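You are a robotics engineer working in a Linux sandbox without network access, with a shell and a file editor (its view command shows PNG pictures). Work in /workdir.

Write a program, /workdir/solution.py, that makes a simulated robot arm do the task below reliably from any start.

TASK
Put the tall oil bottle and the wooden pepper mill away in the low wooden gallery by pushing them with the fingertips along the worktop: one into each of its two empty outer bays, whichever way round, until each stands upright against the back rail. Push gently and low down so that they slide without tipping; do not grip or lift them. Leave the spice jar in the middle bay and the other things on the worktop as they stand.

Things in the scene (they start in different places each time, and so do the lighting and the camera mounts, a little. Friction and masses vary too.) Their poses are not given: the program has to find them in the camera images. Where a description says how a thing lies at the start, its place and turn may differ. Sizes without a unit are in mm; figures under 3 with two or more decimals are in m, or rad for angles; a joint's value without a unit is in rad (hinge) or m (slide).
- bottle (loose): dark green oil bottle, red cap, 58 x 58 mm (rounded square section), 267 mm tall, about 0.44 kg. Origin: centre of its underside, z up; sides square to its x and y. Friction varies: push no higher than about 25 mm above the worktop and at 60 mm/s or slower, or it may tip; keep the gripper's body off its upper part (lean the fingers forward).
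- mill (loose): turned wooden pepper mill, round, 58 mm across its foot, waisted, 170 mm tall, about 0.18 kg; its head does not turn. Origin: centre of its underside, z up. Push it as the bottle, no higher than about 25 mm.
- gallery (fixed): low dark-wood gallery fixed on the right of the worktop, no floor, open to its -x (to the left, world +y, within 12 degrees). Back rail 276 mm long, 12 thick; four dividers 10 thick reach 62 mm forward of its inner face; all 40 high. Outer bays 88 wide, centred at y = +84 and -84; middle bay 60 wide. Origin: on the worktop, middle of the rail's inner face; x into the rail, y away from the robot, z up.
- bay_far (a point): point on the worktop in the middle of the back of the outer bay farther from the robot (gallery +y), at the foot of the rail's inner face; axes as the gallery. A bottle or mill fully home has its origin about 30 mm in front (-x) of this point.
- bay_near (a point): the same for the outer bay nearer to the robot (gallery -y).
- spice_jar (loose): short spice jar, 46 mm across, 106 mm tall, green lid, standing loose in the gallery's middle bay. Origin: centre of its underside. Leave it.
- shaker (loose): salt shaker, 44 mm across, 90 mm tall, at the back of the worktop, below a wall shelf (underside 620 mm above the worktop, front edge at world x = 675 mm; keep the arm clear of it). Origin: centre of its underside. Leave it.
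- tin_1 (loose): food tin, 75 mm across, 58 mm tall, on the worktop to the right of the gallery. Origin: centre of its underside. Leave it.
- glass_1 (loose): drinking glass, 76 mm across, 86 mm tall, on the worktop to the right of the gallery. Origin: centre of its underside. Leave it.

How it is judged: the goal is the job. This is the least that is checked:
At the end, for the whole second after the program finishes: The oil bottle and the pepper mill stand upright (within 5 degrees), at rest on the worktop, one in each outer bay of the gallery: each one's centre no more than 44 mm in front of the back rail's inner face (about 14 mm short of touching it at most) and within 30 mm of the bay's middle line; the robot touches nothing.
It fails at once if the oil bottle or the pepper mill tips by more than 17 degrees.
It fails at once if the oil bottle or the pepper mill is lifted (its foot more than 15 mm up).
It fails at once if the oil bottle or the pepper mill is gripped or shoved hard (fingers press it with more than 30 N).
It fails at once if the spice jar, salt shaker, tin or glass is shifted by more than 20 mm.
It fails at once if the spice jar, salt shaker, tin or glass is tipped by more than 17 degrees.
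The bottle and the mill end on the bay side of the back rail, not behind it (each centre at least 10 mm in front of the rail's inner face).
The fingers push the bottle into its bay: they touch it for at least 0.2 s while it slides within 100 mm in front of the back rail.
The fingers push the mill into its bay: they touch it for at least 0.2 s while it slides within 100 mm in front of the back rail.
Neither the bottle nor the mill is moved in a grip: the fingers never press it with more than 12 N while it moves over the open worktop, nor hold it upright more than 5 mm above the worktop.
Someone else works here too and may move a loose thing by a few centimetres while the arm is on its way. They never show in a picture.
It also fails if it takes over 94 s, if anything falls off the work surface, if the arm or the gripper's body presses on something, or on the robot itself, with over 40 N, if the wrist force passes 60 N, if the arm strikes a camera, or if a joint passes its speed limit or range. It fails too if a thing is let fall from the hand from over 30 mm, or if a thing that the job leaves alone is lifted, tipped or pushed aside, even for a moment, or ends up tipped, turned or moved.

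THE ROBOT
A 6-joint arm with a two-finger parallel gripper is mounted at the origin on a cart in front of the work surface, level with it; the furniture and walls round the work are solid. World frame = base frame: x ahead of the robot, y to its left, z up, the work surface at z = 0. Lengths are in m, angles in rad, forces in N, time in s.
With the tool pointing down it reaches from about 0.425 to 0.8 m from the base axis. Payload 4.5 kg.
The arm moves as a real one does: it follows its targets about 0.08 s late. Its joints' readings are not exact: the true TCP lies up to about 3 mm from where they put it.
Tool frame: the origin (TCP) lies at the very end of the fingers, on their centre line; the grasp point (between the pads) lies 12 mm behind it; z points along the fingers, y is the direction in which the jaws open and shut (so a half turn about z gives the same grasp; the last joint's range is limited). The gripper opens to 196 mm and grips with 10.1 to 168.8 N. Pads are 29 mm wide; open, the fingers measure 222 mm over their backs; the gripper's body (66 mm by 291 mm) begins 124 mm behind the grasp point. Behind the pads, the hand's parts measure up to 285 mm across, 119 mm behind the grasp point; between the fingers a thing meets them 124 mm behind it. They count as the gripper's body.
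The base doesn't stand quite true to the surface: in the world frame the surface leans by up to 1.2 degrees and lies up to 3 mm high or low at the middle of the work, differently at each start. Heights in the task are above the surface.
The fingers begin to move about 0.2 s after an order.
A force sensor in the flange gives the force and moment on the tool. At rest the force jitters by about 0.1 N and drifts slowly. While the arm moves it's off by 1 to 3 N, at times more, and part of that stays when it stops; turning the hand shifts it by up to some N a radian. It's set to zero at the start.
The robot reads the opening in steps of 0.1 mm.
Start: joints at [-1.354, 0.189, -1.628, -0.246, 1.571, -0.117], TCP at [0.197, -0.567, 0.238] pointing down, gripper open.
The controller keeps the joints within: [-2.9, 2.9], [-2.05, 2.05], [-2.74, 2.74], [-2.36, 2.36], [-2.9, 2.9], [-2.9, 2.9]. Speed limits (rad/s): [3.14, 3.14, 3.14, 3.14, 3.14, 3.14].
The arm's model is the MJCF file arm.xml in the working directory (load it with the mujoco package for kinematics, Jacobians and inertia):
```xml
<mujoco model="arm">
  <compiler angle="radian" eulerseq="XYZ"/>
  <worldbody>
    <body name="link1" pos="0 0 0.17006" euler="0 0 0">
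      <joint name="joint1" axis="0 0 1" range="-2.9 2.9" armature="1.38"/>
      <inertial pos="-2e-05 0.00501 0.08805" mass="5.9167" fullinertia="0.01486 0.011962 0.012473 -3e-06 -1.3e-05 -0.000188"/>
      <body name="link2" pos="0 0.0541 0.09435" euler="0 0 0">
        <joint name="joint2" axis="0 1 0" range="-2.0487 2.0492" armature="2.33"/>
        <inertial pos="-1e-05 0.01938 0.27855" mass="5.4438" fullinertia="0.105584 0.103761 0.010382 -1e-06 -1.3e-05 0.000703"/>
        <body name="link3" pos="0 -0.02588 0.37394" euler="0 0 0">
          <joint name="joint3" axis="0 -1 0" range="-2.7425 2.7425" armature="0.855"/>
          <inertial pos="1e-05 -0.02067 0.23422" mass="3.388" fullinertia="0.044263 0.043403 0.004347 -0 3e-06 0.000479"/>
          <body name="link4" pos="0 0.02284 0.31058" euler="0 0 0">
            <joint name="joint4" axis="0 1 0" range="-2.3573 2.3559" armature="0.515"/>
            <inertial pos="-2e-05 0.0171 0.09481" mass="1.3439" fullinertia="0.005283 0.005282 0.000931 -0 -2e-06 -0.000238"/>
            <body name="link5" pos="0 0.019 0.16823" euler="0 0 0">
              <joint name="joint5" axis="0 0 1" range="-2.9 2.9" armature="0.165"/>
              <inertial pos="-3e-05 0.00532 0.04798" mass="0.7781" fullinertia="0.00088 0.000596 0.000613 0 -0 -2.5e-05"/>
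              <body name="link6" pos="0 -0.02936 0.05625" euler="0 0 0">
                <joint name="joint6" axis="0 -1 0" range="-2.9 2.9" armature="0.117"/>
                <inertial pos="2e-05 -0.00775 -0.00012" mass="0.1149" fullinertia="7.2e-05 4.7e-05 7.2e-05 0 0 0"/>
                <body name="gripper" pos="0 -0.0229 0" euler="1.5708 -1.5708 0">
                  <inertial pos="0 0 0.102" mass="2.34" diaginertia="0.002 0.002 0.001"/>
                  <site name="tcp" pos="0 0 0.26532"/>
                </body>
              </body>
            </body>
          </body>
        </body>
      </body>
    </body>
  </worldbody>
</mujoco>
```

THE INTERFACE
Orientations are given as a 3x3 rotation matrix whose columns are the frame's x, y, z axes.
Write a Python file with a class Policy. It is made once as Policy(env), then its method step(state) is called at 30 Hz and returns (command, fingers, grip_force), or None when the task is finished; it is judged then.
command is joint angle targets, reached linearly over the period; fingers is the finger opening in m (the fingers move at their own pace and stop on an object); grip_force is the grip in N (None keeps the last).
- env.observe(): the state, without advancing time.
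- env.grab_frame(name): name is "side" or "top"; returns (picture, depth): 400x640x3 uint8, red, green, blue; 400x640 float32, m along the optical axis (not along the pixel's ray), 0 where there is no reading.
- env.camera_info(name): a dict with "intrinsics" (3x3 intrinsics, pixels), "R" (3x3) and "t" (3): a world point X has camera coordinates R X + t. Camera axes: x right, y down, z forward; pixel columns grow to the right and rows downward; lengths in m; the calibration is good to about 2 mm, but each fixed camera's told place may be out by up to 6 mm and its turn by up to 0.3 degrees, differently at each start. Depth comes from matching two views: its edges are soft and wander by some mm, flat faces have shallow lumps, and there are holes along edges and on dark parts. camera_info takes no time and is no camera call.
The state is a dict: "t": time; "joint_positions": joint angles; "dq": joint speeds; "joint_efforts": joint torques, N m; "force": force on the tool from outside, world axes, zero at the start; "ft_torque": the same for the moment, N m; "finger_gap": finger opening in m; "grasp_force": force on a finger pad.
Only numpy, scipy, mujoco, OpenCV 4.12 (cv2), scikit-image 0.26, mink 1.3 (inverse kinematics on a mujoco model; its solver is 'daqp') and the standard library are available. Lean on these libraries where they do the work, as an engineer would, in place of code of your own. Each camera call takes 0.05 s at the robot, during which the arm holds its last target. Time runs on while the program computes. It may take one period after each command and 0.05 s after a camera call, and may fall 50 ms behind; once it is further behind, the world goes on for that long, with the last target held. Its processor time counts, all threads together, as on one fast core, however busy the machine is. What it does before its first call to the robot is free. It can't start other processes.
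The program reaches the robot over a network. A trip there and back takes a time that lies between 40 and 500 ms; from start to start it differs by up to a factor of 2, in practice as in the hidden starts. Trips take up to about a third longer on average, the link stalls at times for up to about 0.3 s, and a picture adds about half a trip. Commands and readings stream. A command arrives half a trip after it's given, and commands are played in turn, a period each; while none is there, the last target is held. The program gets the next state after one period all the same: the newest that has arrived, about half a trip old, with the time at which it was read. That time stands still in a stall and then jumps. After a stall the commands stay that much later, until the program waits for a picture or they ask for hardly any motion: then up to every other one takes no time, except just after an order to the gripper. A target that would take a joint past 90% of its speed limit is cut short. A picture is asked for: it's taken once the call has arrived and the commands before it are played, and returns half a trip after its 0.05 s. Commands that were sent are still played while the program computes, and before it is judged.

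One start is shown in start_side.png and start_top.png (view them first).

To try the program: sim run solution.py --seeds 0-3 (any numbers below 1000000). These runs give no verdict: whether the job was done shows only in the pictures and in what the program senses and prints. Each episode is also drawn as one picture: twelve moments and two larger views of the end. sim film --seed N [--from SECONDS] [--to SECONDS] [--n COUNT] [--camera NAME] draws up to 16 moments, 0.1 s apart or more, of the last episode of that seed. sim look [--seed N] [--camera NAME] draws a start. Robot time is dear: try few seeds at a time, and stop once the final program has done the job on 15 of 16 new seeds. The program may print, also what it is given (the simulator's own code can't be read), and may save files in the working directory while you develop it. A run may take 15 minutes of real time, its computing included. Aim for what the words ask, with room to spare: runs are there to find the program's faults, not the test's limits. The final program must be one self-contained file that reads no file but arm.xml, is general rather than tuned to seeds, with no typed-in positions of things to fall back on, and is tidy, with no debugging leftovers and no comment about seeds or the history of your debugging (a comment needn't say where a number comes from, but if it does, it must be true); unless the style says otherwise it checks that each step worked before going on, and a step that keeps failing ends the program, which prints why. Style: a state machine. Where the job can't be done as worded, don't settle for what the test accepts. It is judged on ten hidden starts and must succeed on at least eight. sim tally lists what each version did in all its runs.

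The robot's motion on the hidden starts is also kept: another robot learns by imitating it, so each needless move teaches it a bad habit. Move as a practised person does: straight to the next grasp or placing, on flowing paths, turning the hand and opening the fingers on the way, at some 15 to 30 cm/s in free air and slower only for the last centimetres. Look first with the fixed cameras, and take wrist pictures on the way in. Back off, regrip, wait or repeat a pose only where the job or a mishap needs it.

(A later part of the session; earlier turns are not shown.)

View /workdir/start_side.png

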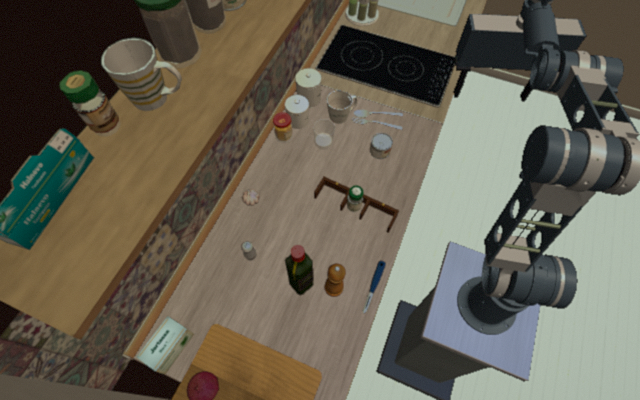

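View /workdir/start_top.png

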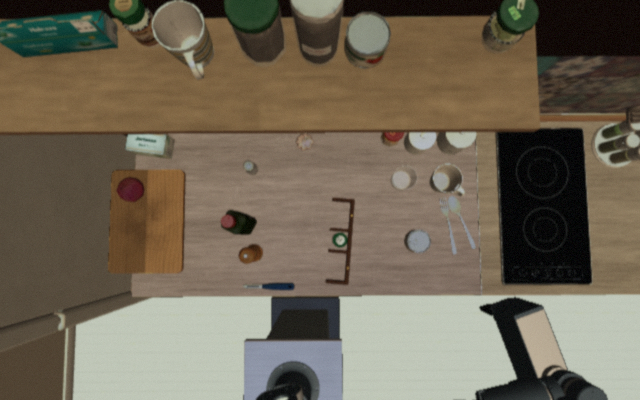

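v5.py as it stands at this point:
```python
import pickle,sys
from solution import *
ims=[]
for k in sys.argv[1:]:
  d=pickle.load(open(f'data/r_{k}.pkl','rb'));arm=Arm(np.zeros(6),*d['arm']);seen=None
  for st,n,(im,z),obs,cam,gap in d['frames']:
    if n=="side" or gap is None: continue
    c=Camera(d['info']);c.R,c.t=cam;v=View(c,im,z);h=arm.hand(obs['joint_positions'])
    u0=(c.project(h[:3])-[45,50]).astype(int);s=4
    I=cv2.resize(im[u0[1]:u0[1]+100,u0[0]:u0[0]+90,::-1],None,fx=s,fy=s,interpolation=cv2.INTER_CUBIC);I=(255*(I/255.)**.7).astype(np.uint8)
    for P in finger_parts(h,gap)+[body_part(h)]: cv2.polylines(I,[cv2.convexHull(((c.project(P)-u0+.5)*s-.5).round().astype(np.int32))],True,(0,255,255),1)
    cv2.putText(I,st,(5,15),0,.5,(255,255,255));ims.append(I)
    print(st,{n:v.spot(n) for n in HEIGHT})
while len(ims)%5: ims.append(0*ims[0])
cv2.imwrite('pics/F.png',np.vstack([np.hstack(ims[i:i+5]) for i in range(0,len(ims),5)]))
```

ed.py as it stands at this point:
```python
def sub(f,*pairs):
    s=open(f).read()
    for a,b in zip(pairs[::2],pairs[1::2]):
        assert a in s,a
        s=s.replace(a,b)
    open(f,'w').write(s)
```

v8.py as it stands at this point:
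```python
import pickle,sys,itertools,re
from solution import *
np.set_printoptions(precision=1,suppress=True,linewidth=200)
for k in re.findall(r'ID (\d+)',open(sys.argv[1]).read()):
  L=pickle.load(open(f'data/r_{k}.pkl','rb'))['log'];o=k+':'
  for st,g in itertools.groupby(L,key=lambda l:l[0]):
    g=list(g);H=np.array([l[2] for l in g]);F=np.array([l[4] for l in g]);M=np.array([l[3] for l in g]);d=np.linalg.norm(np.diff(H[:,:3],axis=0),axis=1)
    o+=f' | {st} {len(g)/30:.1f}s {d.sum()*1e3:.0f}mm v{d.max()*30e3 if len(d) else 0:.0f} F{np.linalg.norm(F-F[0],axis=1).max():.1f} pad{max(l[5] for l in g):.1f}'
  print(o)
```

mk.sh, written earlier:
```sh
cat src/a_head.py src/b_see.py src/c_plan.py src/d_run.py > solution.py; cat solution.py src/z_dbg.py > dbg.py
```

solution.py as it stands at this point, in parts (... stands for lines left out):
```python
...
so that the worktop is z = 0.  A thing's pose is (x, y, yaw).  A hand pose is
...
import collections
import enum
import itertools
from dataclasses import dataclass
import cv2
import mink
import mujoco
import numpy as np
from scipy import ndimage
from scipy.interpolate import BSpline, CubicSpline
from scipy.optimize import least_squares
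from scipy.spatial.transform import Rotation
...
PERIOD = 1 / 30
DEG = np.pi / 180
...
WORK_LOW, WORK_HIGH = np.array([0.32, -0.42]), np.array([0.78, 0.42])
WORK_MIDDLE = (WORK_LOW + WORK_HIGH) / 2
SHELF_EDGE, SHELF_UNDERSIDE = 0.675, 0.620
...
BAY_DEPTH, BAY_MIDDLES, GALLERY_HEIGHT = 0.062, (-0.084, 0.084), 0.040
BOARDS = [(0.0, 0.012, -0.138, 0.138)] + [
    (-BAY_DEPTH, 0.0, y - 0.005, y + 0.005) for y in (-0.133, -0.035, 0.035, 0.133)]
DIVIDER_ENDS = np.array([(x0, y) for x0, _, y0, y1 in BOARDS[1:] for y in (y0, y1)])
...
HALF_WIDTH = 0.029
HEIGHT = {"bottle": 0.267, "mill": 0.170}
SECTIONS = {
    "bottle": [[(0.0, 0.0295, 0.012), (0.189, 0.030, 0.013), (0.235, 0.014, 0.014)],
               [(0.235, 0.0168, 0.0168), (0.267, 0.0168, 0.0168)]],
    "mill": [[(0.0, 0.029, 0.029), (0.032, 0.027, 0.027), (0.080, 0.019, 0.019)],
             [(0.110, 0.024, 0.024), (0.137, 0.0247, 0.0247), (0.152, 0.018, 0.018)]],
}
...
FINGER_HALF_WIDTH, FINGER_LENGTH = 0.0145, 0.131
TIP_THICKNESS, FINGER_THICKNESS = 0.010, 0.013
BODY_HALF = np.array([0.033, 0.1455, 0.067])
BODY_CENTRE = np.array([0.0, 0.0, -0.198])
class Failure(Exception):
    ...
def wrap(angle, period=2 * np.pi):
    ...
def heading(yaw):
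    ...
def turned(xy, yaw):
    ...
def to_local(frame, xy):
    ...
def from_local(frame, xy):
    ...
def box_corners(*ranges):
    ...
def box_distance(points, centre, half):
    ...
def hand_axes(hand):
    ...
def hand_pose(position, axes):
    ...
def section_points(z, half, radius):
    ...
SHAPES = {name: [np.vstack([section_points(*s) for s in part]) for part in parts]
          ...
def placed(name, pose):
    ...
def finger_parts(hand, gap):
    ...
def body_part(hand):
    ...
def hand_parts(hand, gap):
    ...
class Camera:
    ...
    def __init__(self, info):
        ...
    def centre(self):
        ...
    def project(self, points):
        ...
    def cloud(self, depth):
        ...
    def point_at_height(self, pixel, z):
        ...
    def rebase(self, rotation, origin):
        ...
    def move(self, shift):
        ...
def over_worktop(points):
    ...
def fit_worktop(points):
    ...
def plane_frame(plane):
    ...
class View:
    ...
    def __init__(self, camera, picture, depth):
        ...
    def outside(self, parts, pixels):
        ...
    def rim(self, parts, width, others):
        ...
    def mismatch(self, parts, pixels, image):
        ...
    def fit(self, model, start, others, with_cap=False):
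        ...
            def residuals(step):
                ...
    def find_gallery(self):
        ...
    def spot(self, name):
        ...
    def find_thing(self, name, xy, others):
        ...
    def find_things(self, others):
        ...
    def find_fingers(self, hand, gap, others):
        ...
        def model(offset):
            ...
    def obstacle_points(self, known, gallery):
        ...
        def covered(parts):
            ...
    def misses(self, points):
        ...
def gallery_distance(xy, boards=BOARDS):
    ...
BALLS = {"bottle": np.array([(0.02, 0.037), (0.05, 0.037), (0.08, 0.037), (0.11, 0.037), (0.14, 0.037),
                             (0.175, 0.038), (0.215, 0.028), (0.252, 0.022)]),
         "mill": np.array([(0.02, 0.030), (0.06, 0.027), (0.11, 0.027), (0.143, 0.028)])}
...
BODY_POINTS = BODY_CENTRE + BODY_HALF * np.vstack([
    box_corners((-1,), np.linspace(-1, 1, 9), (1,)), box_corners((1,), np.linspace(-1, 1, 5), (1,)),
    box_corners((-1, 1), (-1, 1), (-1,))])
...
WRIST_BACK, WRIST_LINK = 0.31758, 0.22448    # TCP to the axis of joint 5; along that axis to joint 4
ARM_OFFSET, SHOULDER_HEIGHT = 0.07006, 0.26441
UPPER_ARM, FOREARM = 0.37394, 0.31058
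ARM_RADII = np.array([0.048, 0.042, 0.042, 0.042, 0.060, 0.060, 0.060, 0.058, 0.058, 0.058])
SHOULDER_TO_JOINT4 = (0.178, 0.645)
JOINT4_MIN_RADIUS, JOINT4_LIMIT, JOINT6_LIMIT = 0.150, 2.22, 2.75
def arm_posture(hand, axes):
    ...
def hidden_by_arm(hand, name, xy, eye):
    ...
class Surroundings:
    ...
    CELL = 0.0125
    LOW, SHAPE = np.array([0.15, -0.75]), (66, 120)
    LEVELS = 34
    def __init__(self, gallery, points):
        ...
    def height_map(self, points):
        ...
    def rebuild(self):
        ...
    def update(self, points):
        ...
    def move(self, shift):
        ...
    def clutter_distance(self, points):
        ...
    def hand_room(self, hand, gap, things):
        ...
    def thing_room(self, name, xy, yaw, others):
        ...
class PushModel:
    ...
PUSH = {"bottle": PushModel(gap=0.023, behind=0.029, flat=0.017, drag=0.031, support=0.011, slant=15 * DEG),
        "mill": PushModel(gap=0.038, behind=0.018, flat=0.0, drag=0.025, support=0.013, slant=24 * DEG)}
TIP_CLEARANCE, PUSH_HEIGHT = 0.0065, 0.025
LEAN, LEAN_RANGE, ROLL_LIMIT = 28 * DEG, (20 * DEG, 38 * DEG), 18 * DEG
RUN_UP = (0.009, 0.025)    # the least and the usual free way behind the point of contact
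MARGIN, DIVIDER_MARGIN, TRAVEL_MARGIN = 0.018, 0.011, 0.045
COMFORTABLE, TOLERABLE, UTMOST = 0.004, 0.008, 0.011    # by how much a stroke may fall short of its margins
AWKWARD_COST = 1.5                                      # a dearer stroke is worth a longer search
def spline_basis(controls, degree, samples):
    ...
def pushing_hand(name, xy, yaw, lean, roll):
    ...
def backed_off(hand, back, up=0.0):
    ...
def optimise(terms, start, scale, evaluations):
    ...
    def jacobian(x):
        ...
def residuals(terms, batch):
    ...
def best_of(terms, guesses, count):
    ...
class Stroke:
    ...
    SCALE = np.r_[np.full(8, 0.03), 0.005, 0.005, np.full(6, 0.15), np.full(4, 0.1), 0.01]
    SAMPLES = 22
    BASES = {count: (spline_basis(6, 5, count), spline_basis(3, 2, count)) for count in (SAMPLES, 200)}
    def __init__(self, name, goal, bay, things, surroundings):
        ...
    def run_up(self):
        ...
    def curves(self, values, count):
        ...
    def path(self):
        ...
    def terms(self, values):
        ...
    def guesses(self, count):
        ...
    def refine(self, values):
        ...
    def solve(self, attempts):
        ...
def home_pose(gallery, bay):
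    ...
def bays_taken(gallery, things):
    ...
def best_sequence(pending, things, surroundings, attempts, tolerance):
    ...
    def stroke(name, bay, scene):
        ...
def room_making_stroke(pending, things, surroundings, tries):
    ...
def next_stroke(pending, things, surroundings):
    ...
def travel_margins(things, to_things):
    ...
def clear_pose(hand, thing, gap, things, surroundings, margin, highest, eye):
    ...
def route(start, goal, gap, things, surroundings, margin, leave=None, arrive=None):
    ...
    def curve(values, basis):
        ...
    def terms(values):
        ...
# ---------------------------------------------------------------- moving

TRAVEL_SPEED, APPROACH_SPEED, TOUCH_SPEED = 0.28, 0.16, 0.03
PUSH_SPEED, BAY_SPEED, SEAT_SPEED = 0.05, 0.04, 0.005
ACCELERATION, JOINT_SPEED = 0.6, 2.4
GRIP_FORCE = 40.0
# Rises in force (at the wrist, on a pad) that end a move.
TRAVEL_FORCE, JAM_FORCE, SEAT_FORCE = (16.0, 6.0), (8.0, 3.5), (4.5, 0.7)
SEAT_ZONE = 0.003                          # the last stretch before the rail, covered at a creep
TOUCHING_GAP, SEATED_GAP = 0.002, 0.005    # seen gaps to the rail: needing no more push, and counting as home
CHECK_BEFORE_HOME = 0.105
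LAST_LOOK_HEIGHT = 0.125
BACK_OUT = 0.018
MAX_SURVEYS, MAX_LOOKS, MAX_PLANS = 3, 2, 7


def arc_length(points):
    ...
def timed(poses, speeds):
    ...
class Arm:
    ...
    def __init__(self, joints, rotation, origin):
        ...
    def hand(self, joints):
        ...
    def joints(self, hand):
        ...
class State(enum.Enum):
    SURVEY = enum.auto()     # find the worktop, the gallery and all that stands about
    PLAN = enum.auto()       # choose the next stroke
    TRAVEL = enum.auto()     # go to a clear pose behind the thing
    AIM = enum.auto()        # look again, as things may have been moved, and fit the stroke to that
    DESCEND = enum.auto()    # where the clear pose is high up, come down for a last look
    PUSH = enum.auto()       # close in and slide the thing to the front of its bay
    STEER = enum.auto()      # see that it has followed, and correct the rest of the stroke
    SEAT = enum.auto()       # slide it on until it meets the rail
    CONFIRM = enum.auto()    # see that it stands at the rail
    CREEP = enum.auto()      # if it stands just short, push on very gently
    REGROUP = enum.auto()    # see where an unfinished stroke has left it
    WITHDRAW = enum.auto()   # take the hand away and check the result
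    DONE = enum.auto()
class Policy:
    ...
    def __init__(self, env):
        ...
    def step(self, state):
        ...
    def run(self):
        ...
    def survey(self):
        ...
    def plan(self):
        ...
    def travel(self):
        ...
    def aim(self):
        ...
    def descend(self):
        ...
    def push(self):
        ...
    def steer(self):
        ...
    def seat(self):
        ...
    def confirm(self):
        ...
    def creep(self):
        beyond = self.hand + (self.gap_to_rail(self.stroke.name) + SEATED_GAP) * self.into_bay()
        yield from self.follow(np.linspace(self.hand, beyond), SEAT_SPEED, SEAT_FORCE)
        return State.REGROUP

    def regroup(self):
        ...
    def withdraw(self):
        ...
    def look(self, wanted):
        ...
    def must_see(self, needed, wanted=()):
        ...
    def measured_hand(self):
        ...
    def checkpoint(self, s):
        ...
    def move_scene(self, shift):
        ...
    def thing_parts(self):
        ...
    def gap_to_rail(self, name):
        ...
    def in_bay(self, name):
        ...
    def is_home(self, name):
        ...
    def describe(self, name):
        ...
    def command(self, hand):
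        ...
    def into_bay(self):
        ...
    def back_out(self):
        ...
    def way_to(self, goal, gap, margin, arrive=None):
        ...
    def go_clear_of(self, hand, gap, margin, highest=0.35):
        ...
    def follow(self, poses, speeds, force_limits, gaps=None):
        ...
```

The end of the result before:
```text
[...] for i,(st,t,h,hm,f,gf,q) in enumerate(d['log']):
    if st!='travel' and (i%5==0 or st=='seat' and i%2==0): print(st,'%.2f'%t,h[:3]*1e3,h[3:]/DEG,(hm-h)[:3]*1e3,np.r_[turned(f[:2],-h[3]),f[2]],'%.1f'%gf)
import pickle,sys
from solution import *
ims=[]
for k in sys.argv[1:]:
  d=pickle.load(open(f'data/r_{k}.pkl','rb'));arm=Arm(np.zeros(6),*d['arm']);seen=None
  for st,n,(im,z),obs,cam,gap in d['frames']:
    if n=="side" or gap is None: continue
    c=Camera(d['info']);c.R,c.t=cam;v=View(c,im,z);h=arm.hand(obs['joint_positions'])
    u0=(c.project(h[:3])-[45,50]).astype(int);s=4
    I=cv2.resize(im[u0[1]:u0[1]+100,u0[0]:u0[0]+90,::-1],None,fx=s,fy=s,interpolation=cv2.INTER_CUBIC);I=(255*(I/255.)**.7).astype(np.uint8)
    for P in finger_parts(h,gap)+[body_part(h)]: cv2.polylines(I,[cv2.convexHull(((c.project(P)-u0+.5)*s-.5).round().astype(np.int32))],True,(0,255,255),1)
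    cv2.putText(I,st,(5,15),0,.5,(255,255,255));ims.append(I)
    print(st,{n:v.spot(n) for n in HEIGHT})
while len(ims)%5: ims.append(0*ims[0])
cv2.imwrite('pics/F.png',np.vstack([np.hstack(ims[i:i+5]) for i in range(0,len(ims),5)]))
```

```bash
cd /workdir && export OMP_NUM_THREADS=1 OPENBLAS_NUM_THREADS=1 && python - <<'E'
import pickle,sys
from solution import *
np.set_printoptions(precision=1,suppress=True,linewidth=200)
d=pickle.load(open(f'data/r_1037621.pkl','rb'))
for i,(st,t,h,hm,f,gf,q) in enumerate(d['log']):
    if t>42.8 and st!='withdraw' or (28.5<t<30.3 and i%2==0): print(st,'%.2f'%t,h[:3]*1e3,h[3:]/DEG,(hm-h)[:3]*1e3,np.r_[turned(f[:2],-h[3]),f[2]],'%.2f'%gf)
E
python v5.py 1037621
```

View /workdir/pics/F.png

```text
seat 28.54 [ 408.  -230.6   13.3] [-95.4  28.    0. ] [ 0.1  1.6 -0. ] [-1.9  0.3  0.6] 0.50
seat 28.61 [ 408.  -231.1   13.3] [-95.4  28.    0. ] [ 0.1  1.4 -0. ] [-2.  -0.4  0.9] 0.50
seat 28.68 [ 407.9 -231.6   13.3] [-95.5  28.    0. ] [ 0.1  1.3 -0. ] [-1.9 -0.   1.4] 0.50
seat 28.74 [ 407.9 -232.    13.3] [-95.5  28.    0. ] [ 0.1  1.3 -0. ] [-2.3 -0.7  1. ] 0.50
seat 28.81 [ 407.9 -232.4   13.3] [-95.5  28.    0. ] [ 0.1  1.2 -0. ] [-2.  -0.4  0.7] 0.50
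seat 28.88 [ 407.9 -232.8   13.3] [-95.5  28.    0. ] [0.1 1.1 0. ] [-1.6 -0.1  0.9] 0.50
seat 28.94 [ 407.8 -233.2   13.3] [-95.5  28.    0. ] [ 0.1  1.  -0. ] [-2.2 -0.6  1.4] 0.50
seat 29.01 [ 407.8 -233.5   13.3] [-95.5  28.    0. ] [ 0.1  1.  -0. ] [-1.9 -0.9  1.1] 0.50
seat 29.07 [ 407.8 -233.8   13.3] [-95.6  28.    0. ] [ 0.1  0.9 -0. ] [-2.4 -0.7  0.9] 0.50
seat 29.14 [ 407.8 -234.1   13.3] [-95.6  28.    0. ] [ 0.1  0.8 -0. ] [-2.  -0.7  0.7] 0.50
seat 29.21 [ 407.7 -234.5   13.3] [-95.6  28.    0. ] [0.1 0.9 0. ] [-2.1 -0.9  0.3] 0.50
seat 29.27 [ 407.7 -234.7   13.3] [-95.6  28.    0. ] [0.1 0.9 0. ] [-1.8 -0.9  0.8] 0.50
seat 29.34 [ 407.7 -235.    13.3] [-95.6  28.    0. ] [ 0.1  0.8 -0. ] [-1.2 -0.9  0.4] 0.50
seat 29.41 [ 407.6 -235.4   13.3] [-95.6  28.    0. ] [0.1 0.8 0. ] [-1.4 -1.   0.6] 0.49
seat 29.48 [ 407.6 -235.7   13.3] [-95.6  28.    0. ] [0.1 0.9 0. ] [-1.5 -0.7  0.8] 0.50
seat 29.54 [ 407.6 -236.    13.3] [-95.6  28.    0. ] [ 0.1  0.9 -0. ] [-1.8 -0.2  0.7] 0.50
seat 29.61 [ 407.5 -236.4   13.3] [-95.6  28.    0. ] [ 0.1  0.9 -0. ] [-1.7 -0.4  0.4] 0.50
seat 29.68 [ 407.5 -236.7   13.3] [-95.6  28.    0. ] [ 0.1  0.9 -0. ] [-1.8  0.2  0.5] 0.50
seat 29.74 [ 407.5 -237.    13.3] [-95.6  28.    0. ] [ 0.1  0.9 -0. ] [-1.8  0.4  1. ] 0.50
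seat 29.81 [ 407.4 -237.4   13.3] [-95.6  28.    0. ] [ 0.1  0.9 -0. ] [-1.7 -0.4  0.5] 0.50
seat 29.88 [ 407.4 -237.7   13.3] [-95.6  28.    0. ] [ 0.1  0.9 -0. ] [-2.1 -0.3  0.9] 0.51
seat 29.94 [ 407.4 -238.    13.3] [-95.6  28.    0. ] [ 0.1  1.  -0. ] [-2.8 -0.4  1.6] 0.86
seat 30.01 [ 407.5 -237.5   13.3] [-95.6  28.    0. ] [ 0.1  0.2 -0. ] [-3.7 -0.5  2.1] 1.39
travel 30.07 [ 407.6 -236.6   13.2] [-95.5  28.    0. ] [-0.  -0.8 -0.1] [-5.6 -1.   2.9] 2.15
seat 42.83 [ 591.9 -197.9   12.7] [-109.3   24.6    1.3] [4.3 7.1 0. ] [-2.2 -0.4  0.5] 0.84
seat 42.87 [ 591.2 -199.3   12.7] [-108.9   24.6    1.2] [4.3 7.1 0. ] [-2.6 -0.6  1.1] 0.83
seat 42.90 [ 590.4 -200.6   12.7] [-108.5   24.6    1.2] [4.2 7.  0. ] [-2.2 -0.5  1.3] 0.84
seat 42.93 [ 589.7 -201.9   12.6] [-108.    24.6    1.1] [4.1 7.  0. ] [-2.8 -0.5  0.6] 0.83
seat 42.97 [ 589.  -203.2   12.6] [-107.6   24.6    1.1] [4. 7. 0.] [-1.8 -1.   0.4] 0.82
seat 43.00 [ 588.3 -204.5   12.6] [-107.2   24.6    1. ] [3.9 7.  0. ] [-2.1 -0.6  0.4] 0.83
seat 43.03 [ 587.6 -205.8   12.6] [-106.7   24.6    1. ] [3.8 7.  0. ] [-1.5 -0.9  0.6] 0.82
seat 43.07 [ 586.9 -207.1   12.6] [-106.3   24.6    0.9] [3.7 7.  0. ] [-2.   0.3  0.8] 0.82
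seat 43.10 [ 586.2 -208.4   12.6] [-105.8   24.6    0.9] [ 3.7  7.  -0. ] [-2.8  0.3  0.9] 0.82
seat 43.13 [ 585.5 -209.7   12.6] [-105.4   24.6    0.8] [ 3.6  7.  -0. ] [-1.9 -0.5  0.8] 0.82
seat 43.17 [ 584.9 -211.    12.6] [-105.    24.6    0.8] [ 3.5  6.9 -0. ] [-2.3 -0.1  0.3] 0.81
seat 43.20 [ 584.2 -212.3   12.6] [-104.5   24.6    0.7] [ 3.5  6.9 -0. ] [-1.9 -0.2  1.1] 0.82
seat 43.23 [ 583.6 -213.6   12.6] [-104.1   24.6    0.7] [ 3.4  6.9 -0. ] [-1.3 -0.6  0.8] 0.81
seat 43.27 [ 583.  -214.9   12.6] [-103.7   24.6    0.6] [ 3.3  6.9 -0. ] [-1.6 -0.6  0.5] 0.81
seat 43.30 [ 582.4 -216.2   12.6] [-103.2   24.6    0.6] [3.3 6.8 0. ] [-1.9  0.1  0.5] 0.79
seat 43.33 [ 581.8 -217.4   12.6] [-102.8   24.6    0.5] [3.2 6.8 0.1] [-2.1 -0.4  0.3] 0.76
seat 43.37 [ 581.2 -218.7   12.6] [-102.4   24.6    0.5] [3.1 6.8 0.2] [-0.7  0.4  0.8] 0.71
seat 43.40 [ 580.6 -220.    12.5] [-102.    24.6    0.5] [3.  6.7 0.3] [-1.5 -0.9 -0.3] 0.66
seat 43.43 [ 580.1 -221.2   12.5] [-101.6   24.6    0.4] [3.  6.6 0.5] [-1.9 -0.8 -0.1] 0.65
seat 43.47 [ 579.5 -222.5   12.5] [-101.2   24.6    0.4] [2.9 6.5 0.7] [-0.9 -0.2 -1. ] 0.65
seat 43.50 [ 579.  -223.8   12.5] [-100.8   24.6    0.3] [2.9 6.4 0.9] [-1.3 -0.2 -0.5] 0.66
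seat 43.53 [ 578.5 -225.    12.5] [-100.4   24.6    0.3] [2.9 6.3 1.1] [-0.7  0.4 -0.5] 0.65
seat 43.57 [ 578.  -226.3   12.5] [-100.    24.6    0.2] [2.9 6.2 1.2] [-1.6 -0.7 -0.6] 0.64
seat 43.60 [ 577.5 -227.5   12.5] [-99.6  24.6   0.2] [2.8 6.1 1.3] [-1.8 -0.8 -1.3] 0.64
seat 43.63 [ 577.  -228.7   12.5] [-99.3  24.6   0.1] [2.7 6.1 1.3] [-1.9 -0.6 -1.6] 0.64
seat 43.67 [ 576.6 -229.8   12.5] [-98.9  24.6   0.1] [2.6 5.9 1.3] [-1.8 -1.  -0. ] 0.66
seat 43.70 [ 576.2 -230.9   12.5] [-98.6  24.6   0.1] [2.4 5.7 1.3] [-2.1 -0.1 -0.9] 0.67
seat 43.73 [ 575.8 -231.8   12.5] [-98.3  24.6   0. ] [2.3 5.4 1.3] [-3.  -1.4 -0.6] 0.67
seat 43.77 [ 575.5 -232.7   12.5] [-98.1  24.6  -0. ] [2.1 5.1 1.2] [-2.3 -1.4  0.4] 0.72
seat 43.80 [ 575.3 -233.4   12.5] [-97.9  24.6  -0. ] [2.  4.7 1.2] [-1.  -1.1  0.2] 0.80
seat 43.83 [ 575.  -234.1   12.5] [-97.7  24.6  -0.1] [1.8 4.2 1.2] [-1.6 -0.6  1.2] 0.86
seat 43.87 [ 574.8 -234.7   12.5] [-97.5  24.6  -0.1] [1.7 3.8 1.1] [-1.1 -0.5  1.1] 0.92
seat 43.90 [ 574.6 -235.2   12.5] [-97.4  24.6  -0.1] [1.6 3.4 1.1] [-2.1 -0.4  1.7] 1.00
seat 43.93 [ 574.5 -235.7   12.5] [-97.2  24.6  -0.1] [1.5 3.  1. ] [-2.  -0.6  1.5] 1.08
seat 43.97 [ 574.4 -236.1   12.5] [-97.1  24.6  -0.1] [1.3 2.6 0.9] [-2.4 -0.1  2.4] 1.16
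seat 44.00 [ 574.2 -236.5   12.5] [-97.   24.6  -0.1] [1.3 2.3 0.9] [-2.9 -0.5  2.3] 1.24
seat 44.03 [ 574.1 -236.9   12.5] [-96.9  24.6  -0.2] [1.2 2.1 0.8] [-2.9 -0.4  3.3] 1.31
seat 44.07 [ 574.  -237.2   12.5] [-96.8  24.6  -0.2] [1.1 1.9 0.8] [-3.2 -0.3  4.1] 1.36
seat 44.10 [ 573.9 -237.4   12.5] [-96.8  24.6  -0.2] [1.  1.7 0.7] [-3.6 -0.3  4.1] 1.39
seat 44.13 [ 574.4 -236.6   12.9] [-97.   24.6  -0.1] [0.4 0.4 0.3] [-3.5 -0.4  4.5] 1.41
seat 44.17 [ 574.9 -235.7   13.2] [-97.2  24.6  -0.1] [-0.2 -0.9 -0.1] [-3.6 -1.2  3.4] 1.43
creep 44.20 [ 574.9 -235.7   13.2] [-97.2  24.6  -0.1] [-0.3 -1.2 -0.1] [-3.1 -1.1  3.6] 1.45
creep 44.39 [ 574.9 -235.7   13.2] [-97.2  24.6  -0.1] [-1.2 -0.3 -1.3] [-0.4 -0.4  0.3] 0.00
creep 44.42 [ 574.9 -235.8   13.2] [-97.2  24.6  -0.1] [-1.2 -0.2 -1.3] [-0.3 -0.2  0.8] 0.00
creep 44.46 [ 574.8 -235.9   13.2] [-97.2  24.6  -0.1] [-1.  -0.1 -1.2] [-0.3  0.3  0.5] 0.00
creep 44.49 [ 574.8 -236.    13.2] [-97.2  24.6  -0.1] [-0.9  0.  -1.1] [-0.3  0.2  0.2] 0.00
creep 44.52 [ 574.8 -236.2   13.2] [-97.2  24.6  -0.1] [-0.8  0.2 -1.1] [-0.5  0.1  0.4] 0.00
creep 44.56 [ 574.8 -236.3   13.2] [-97.2  24.6  -0.1] [-0.7  0.4 -1. ] [-0.6 -0.2  0.1] 0.00
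creep 44.59 [ 574.8 -236.5   13.2] [-97.2  24.6  -0.1] [-0.6  0.5 -0.9] [-0.1  0.1  0.1] 0.00
creep 44.62 [ 574.8 -236.6   13.2] [-97.2  24.6  -0.1] [-0.6  0.6 -0.9] [ 0.  -0.2  0. ] 0.00
creep 44.66 [ 574.7 -236.8   13.2] [-97.2  24.6  -0.1] [-0.5  0.8 -0.8] [-0.2 -0.2  0.6] 0.00
creep 44.69 [ 574.7 -237.    13.2] [-97.2  24.6  -0.1] [-0.4  0.9 -0.8] [-0.1  0.4  0.2] 0.00
creep 44.73 [ 574.7 -237.1   13.2] [-97.2  24.6  -0.1] [-0.3  1.1 -0.7] [ 0.1 -0.2  0.4] 0.00
creep 44.76 [ 574.7 -237.3   13.2] [-97.2  24.6  -0.1] [-0.3  1.2 -0.7] [ 0.3 -0.2 -0.1] 0.00
creep 44.79 [ 574.7 -237.5   13.2] [-97.2  24.6  -0.1] [-0.2  1.4 -0.7] [-0.2  0.3  0.1] 0.00
creep 44.83 [ 574.7 -237.6   13.2] [-97.2  24.6  -0.1] [-0.2  1.5 -0.6] [-0.1  0.3  0.5] 0.00
creep 44.86 [ 574.6 -237.8   13.2] [-97.2  24.6  -0.1] [-0.1  1.5 -0.6] [-0.3 -0.2  1.1] 0.00
creep 44.89 [ 574.6 -238.    13.2] [-97.2  24.6  -0.1] [-0.2  1.5 -0.6] [-0.4 -0.5  1. ] 0.00
creep 44.92 [ 574.6 -238.1   13.2] [-97.2  24.6  -0.1] [-0.1  1.5 -0.5] [-0.2 -0.9  0.7] 0.00
creep 44.96 [ 574.6 -238.3   13.2] [-97.2  24.6  -0.1] [-0.1  1.4 -0.4] [-0.2 -0.7  0.6] 0.00
creep 44.99 [ 574.6 -238.5   13.2] [-97.2  24.6  -0.1] [-0.1  1.3 -0.3] [-1.  -1.2  0.1] 0.52
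creep 45.02 [ 574.6 -237.6   13. ] [-97.1  24.6  -0.1] [-0.1  0.3 -0.2] [-2.  -0.6 -0.6] 0.73
creep 45.06 [ 574.6 -236.8   12.9] [-97.1  24.6  -0.1] [-0.1 -0.7  0. ] [-1.3 -0.6 -1.3] 0.67
aim {'bottle': array([0.69318163, 0.02425752]), 'mill': array([0.41915068, 0.15013017])}
steer {'bottle': array([0.69246515, 0.02428979]), 'mill': array([ 0.4102318 , -0.16723832])}
confirm {'bottle': array([0.69339483, 0.02293039]), 'mill': array([ 0.40713841, -0.26684438])}
aim {'bottle': array([0.67638875, 0.01656727]), 'mill': array([ 0.40730291, -0.26699125])}
steer {'bottle': array([ 0.6067962 , -0.17964857]), 'mill': array([ 0.40434097, -0.26247503])}
confirm {'bottle': array([ 0.57245085, -0.27286221]), 'mill': array([ 0.40538876, -0.26380588])}
regroup {'bottle': array([ 0.57128992, -0.27542502]), 'mill': array([ 0.40744521, -0.26392402])}
withdraw {'bottle': array([ 0.56950308, -0.27572988]), 'mill': array([ 0.40752746, -0.26204007])}
```

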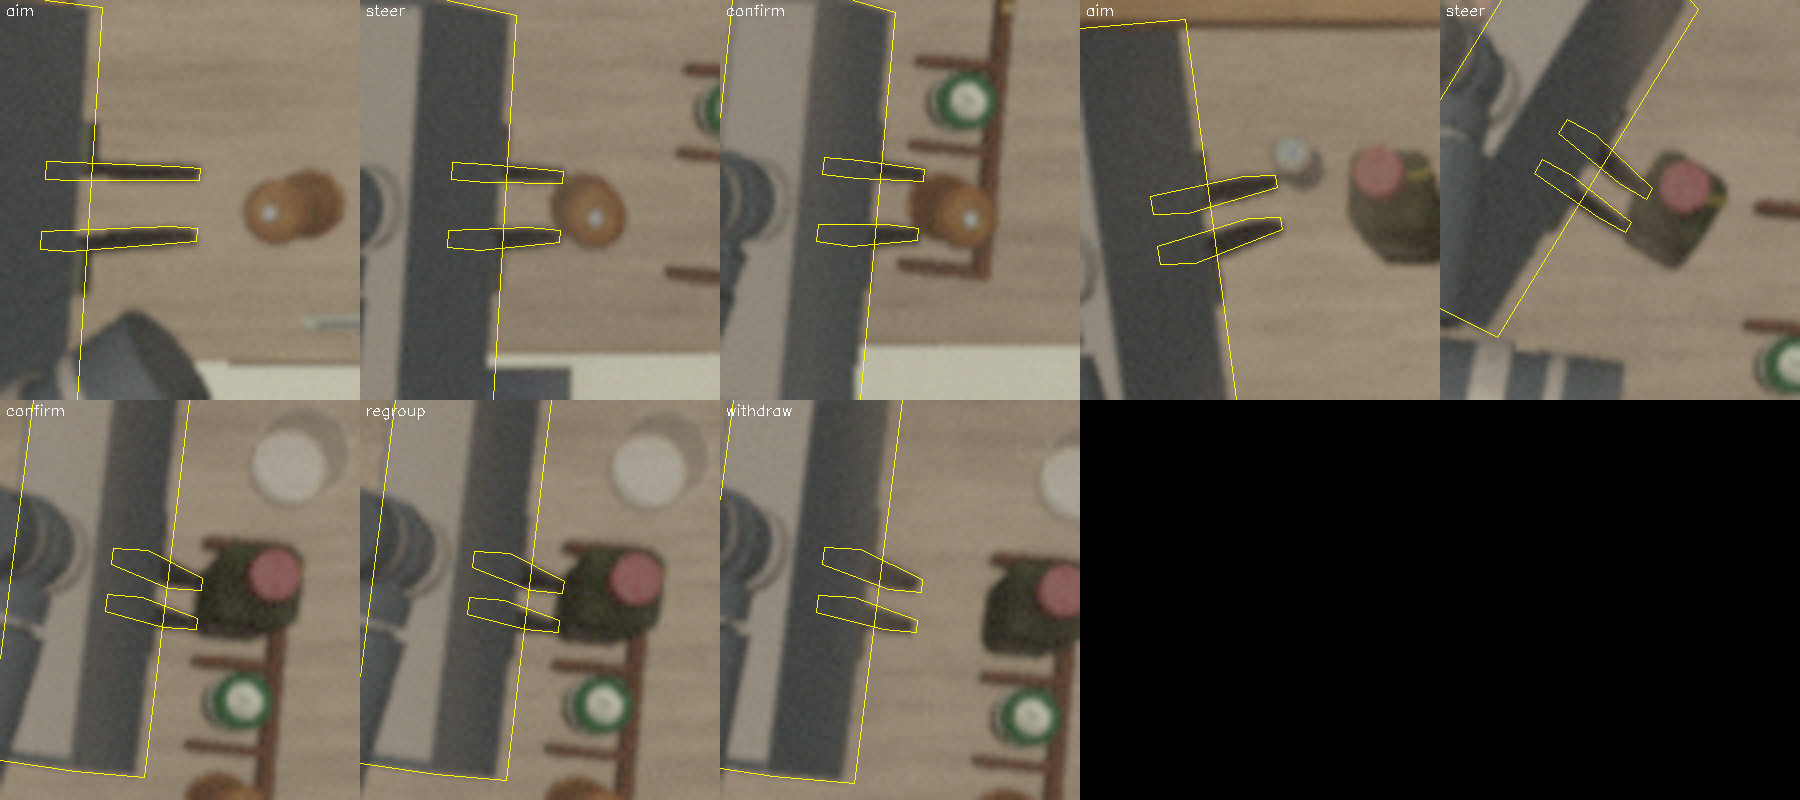

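```bash
cd /workdir && python - <<'E'
from ed import sub
sub('src/d_run.py', """TRAVEL_FORCE, JAM_FORCE, SEAT_FORCE = (16.0, 6.0), (8.0, 3.5), (4.5, 0.7)
""", """TRAVEL_FORCE, JAM_FORCE, SEAT_FORCE = (16.0, 6.0), (8.0, 3.5), (4.5, 0.7)
CREEP_FORCE = (6.5, 1.8)                   # a creep starts out of contact, so it has to take up the friction too
""", "np.linspace(self.hand, beyond), SEAT_SPEED, SEAT_FORCE)", "np.linspace(self.hand, beyond), SEAT_SPEED, CREEP_FORCE)")
E
sh mk.sh; grep -n CREEP_FORCE solution.py; awk 'length>120' solution.py; python -m pyflakes solution.py; md5sum solution.py
sim run solution.py --seeds 400-407 2>&1 | tee log400.txt | cut -c1-220
```

```text
821:CREEP_FORCE = (6.5, 1.8)                   # a creep starts out of contact, so it has to take up the friction too
1063:        yield from self.follow(np.linspace(self.hand, beyond), SEAT_SPEED, CREEP_FORCE)
36288a09e7c673f824cf0d92b5f27267  solution.py
seed 400: ran (25.23 s, 1.56 s of it while the program computed)
  peaks (forces smoothed over 0.04 s; joint_speed as a share of its limit): {'wrist_N': 7.33, 'joint_speed': 0.33}
  printed:
    Done: bottle in the far bay, 0 mm from the rail and 0 mm off the middle; mill in the near bay, 0 mm from the rail and 0 mm off the middle
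seed 401: ran (25.47 s, 1.62 s of it while the program computed)
  peaks (forces smoothed over 0.04 s; joint_speed as a share of its limit): {'wrist_N': 6.65, 'joint_speed': 0.49}; upsets: ['bottle was moved 19 mm at 4.4 s']
  printed:
    Done: bottle in the near bay, 0 mm from the rail and 1 mm off the middle; mill in the far bay, 0 mm from the rail and 1 mm off the middle
seed 402: ran (29.11 s, 1.66 s of it while the program computed)
  peaks (forces smoothed over 0.04 s; joint_speed as a share of its limit): {'wrist_N': 5.1, 'joint_speed': 0.4}; upsets: ['bottle was moved 20 mm at 4.1 s']
  printed:
    Done: bottle in the far bay, 0 mm from the rail and 0 mm off the middle; mill in the near bay, 0 mm from the rail and 0 mm off the middle
seed 403: ran (27.88 s, 1.33 s of it while the program computed)
  peaks (forces smoothed over 0.04 s; joint_speed as a share of its limit): {'wrist_N': 7.88, 'joint_speed': 0.51}; upsets: ['bottle was moved 28 mm at 4.6 s']
  printed:
    Done: bottle in the near bay, 0 mm from the rail and 0 mm off the middle; mill in the far bay, 0 mm from the rail and 0 mm off the middle
seed 404: ran (28.69 s, 1.47 s of it while the program computed)
  peaks (forces smoothed over 0.04 s; joint_speed as a share of its limit): {'wrist_N': 17.94, 'joint_speed': 0.39}; upsets: ['bottle was moved 27 mm at 4.6 s']
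  printed:
    Done: bottle in the far bay, 0 mm from the rail and 1 mm off the middle; mill in the near bay, 0 mm from the rail and 1 mm off the middle
seed 405: ran (29.93 s, 1.55 s of it while the program computed)
  peaks (forces smoothed over 0.04 s; joint_speed as a share of its limit): {'wrist_N': 8.69, 'joint_speed': 0.41}
  printed:
    Done: bottle in the near bay, 0 mm from the rail and 1 mm off the middle; mill in the far bay, 0 mm from the rail and 1 mm off the middle
seed 406: ran (29.38 s, 1.31 s of it while the program computed)
  peaks (forces smoothed over 0.04 s; joint_speed as a share of its limit): {'wrist_N': 9.81, 'joint_speed': 0.42}
  printed:
    Done: bottle in the near bay, 0 mm from the rail and 0 mm off the middle; mill in the far bay, 0 mm from the rail and 2 mm off the middle
seed 407: ran (27.88 s, 1.43 s of it while the program computed)
  peaks (forces smoothed over 0.04 s; joint_speed as a share of its limit): {'wrist_N': 6.5, 'joint_speed': 0.45}
  printed:
    Done: bottle in the far bay, 0 mm from the rail and 1 mm off the middle; mill in the near bay, 0 mm from the rail and 1 mm off the middle
seed 400 drawn, picture: /workdir/pics/film_82_400.png
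seed 401 drawn, picture: /workdir/pics/film_82_401.png
seed 402 drawn, picture: /workdir/pics/film_82_402.png
seed 403 drawn, picture: /workdir/pics/film_82_403.png
seed 404 drawn, picture: /workdir/pics/film_82_404.png
seed 405 drawn, picture: /workdir/pics/film_82_405.png
seed 406 drawn, picture: /workdir/pics/film_82_406.png
seed 407 drawn, picture: /workdir/pics/film_82_407.png
8 run
```

View /workdir/pics/film_82_404.png

```bash
cd /workdir && sim run dbg.py --seeds 404 > log404.txt 2>&1; cut -c1-200 log404.txt; python v8.py log404.txt
```

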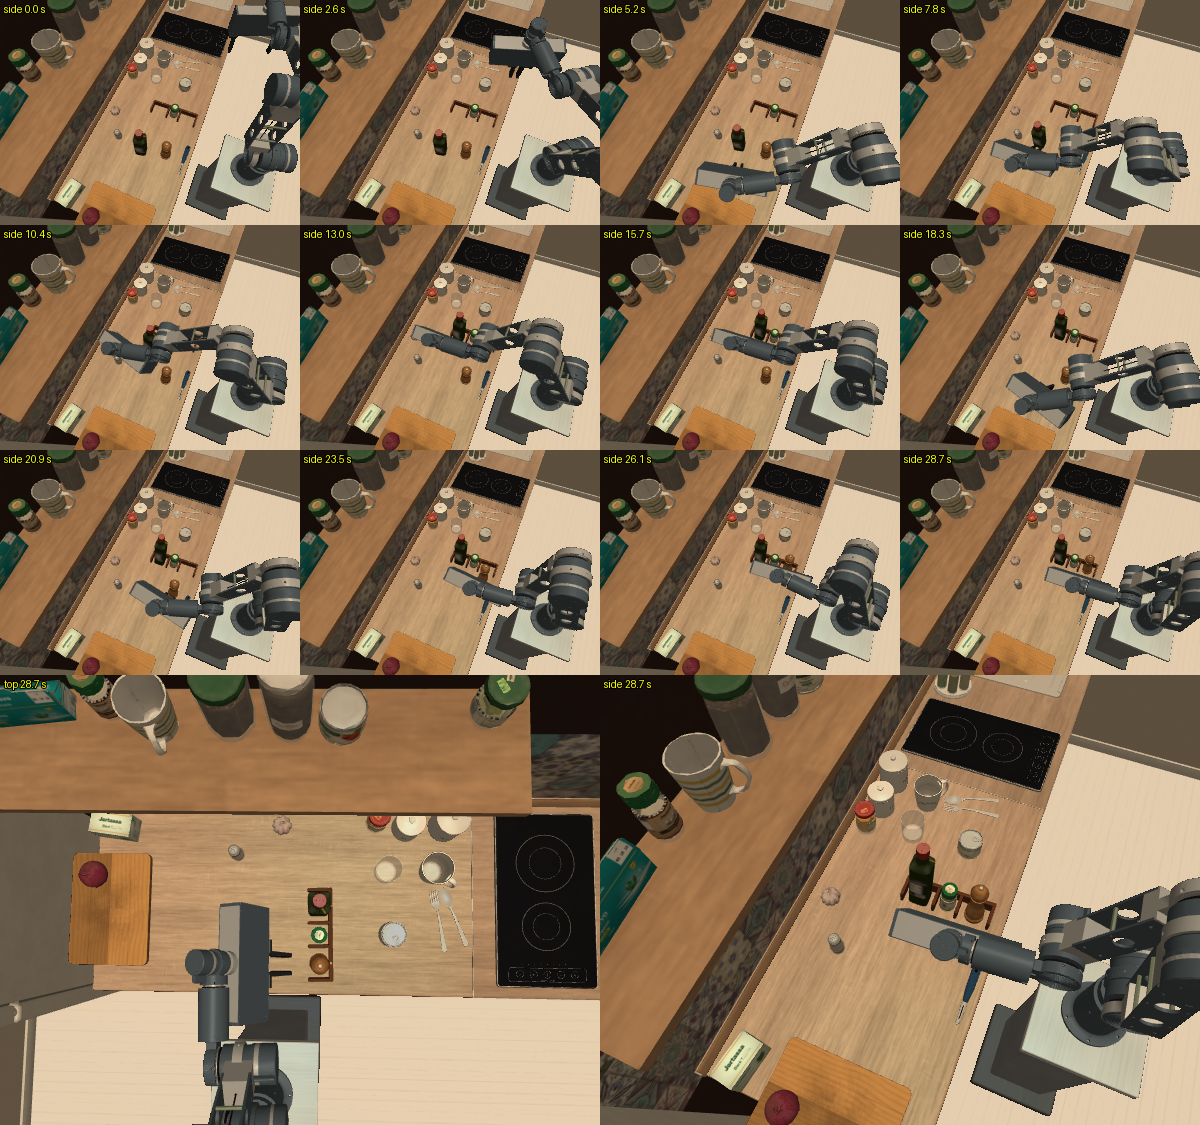

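```text
seed 404: ran (28.82 s, 1.75 s of it while the program computed)
  peaks (forces smoothed over 0.04 s; joint_speed as a share of its limit): {'wrist_N': 16.51, 'joint_speed': 0.39}; upsets: ['bottle was moved 27 mm at 4.9 s']
  printed:
    ID 1022702
    0.5 plan 1.08s bottle bay 1 cost 0.8 short 0.2 len 275 yaw 14 lean 28 roll [ 2.1 -7.9 -9.8] z 246
    5.8 look aim top ['bottle', 'mill'] bottle [-279.9  113.9] 13.0deg MOVED [19.6 18.8] mill [-271.7  -37.3]
       fingers [-1.9 -5.3]
    5.6 aim 0.24s bottle bay 1 cost 0.7 short 0.1 len 254 yaw 14 lean 29 roll [ 1.9 -6.6 -8.8] z 54
    10.8 look steer top ['bottle'] bottle [-134.3  103.8] -19.1deg mill [-271.7  -37.3] offset [-2.6 -0.5] skew -0.3
    14.9 look confirm top ['bottle'] bottle [-29.   84.5] -0.0deg mill [-271.7  -37.3]
    14.9 plan 0.05s mill bay 0 cost 0.5 short 0.0 len 248 yaw -15 lean 32 roll [-4.8 -4.9 -4.6] z 17
    17.8 look aim top ['bottle', 'mill'] bottle [-29.2  84.4] -0.5deg mill [-271.6  -37.3]
       fingers [1.3 1.1]
    17.6 aim 0.23s mill bay 0 cost 0.4 short -0.0 len 248 yaw -11 lean 30 roll [-1.3  0.7 -4.7] z 56
    22.6 look steer top ['bottle', 'mill'] bottle [-29.1  84.3] -0.6deg mill [-132.9  -70. ] offset [-0.5  0.6]
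    26.4 look confirm top ['bottle', 'mill'] bottle [-29.1  84.4] -0.5deg mill [-28.6 -84.6]
    27.5 look withdraw top ['bottle', 'mill'] bottle [-29.1  84.4] -0.5deg mill [-28.1 -84.9]
    Done: bottle in the far bay, 0 mm from the rail and 0 mm off the middle; mill in the near bay, 0 mm from the rail and 1 mm off the middle
seed 404 drawn, picture: /workdir/pics/film_83_404.png
1 run
1022702: | travel 4.2s 982mm v279 F3.4 pad0.0 | push 4.7s 246mm v158 F4.0 pad0.9 | seat 3.7s 113mm v50 F3.8 pad1.9 | travel 2.5s 502mm v277 F7.8 pad2.2 | push 4.4s 221mm v142 F3.1 pad0.4 | seat 3.6s 108mm v50 F3.5 pad1.4 | withdraw 0.9s 73mm v185 F7.4 pad1.8
```

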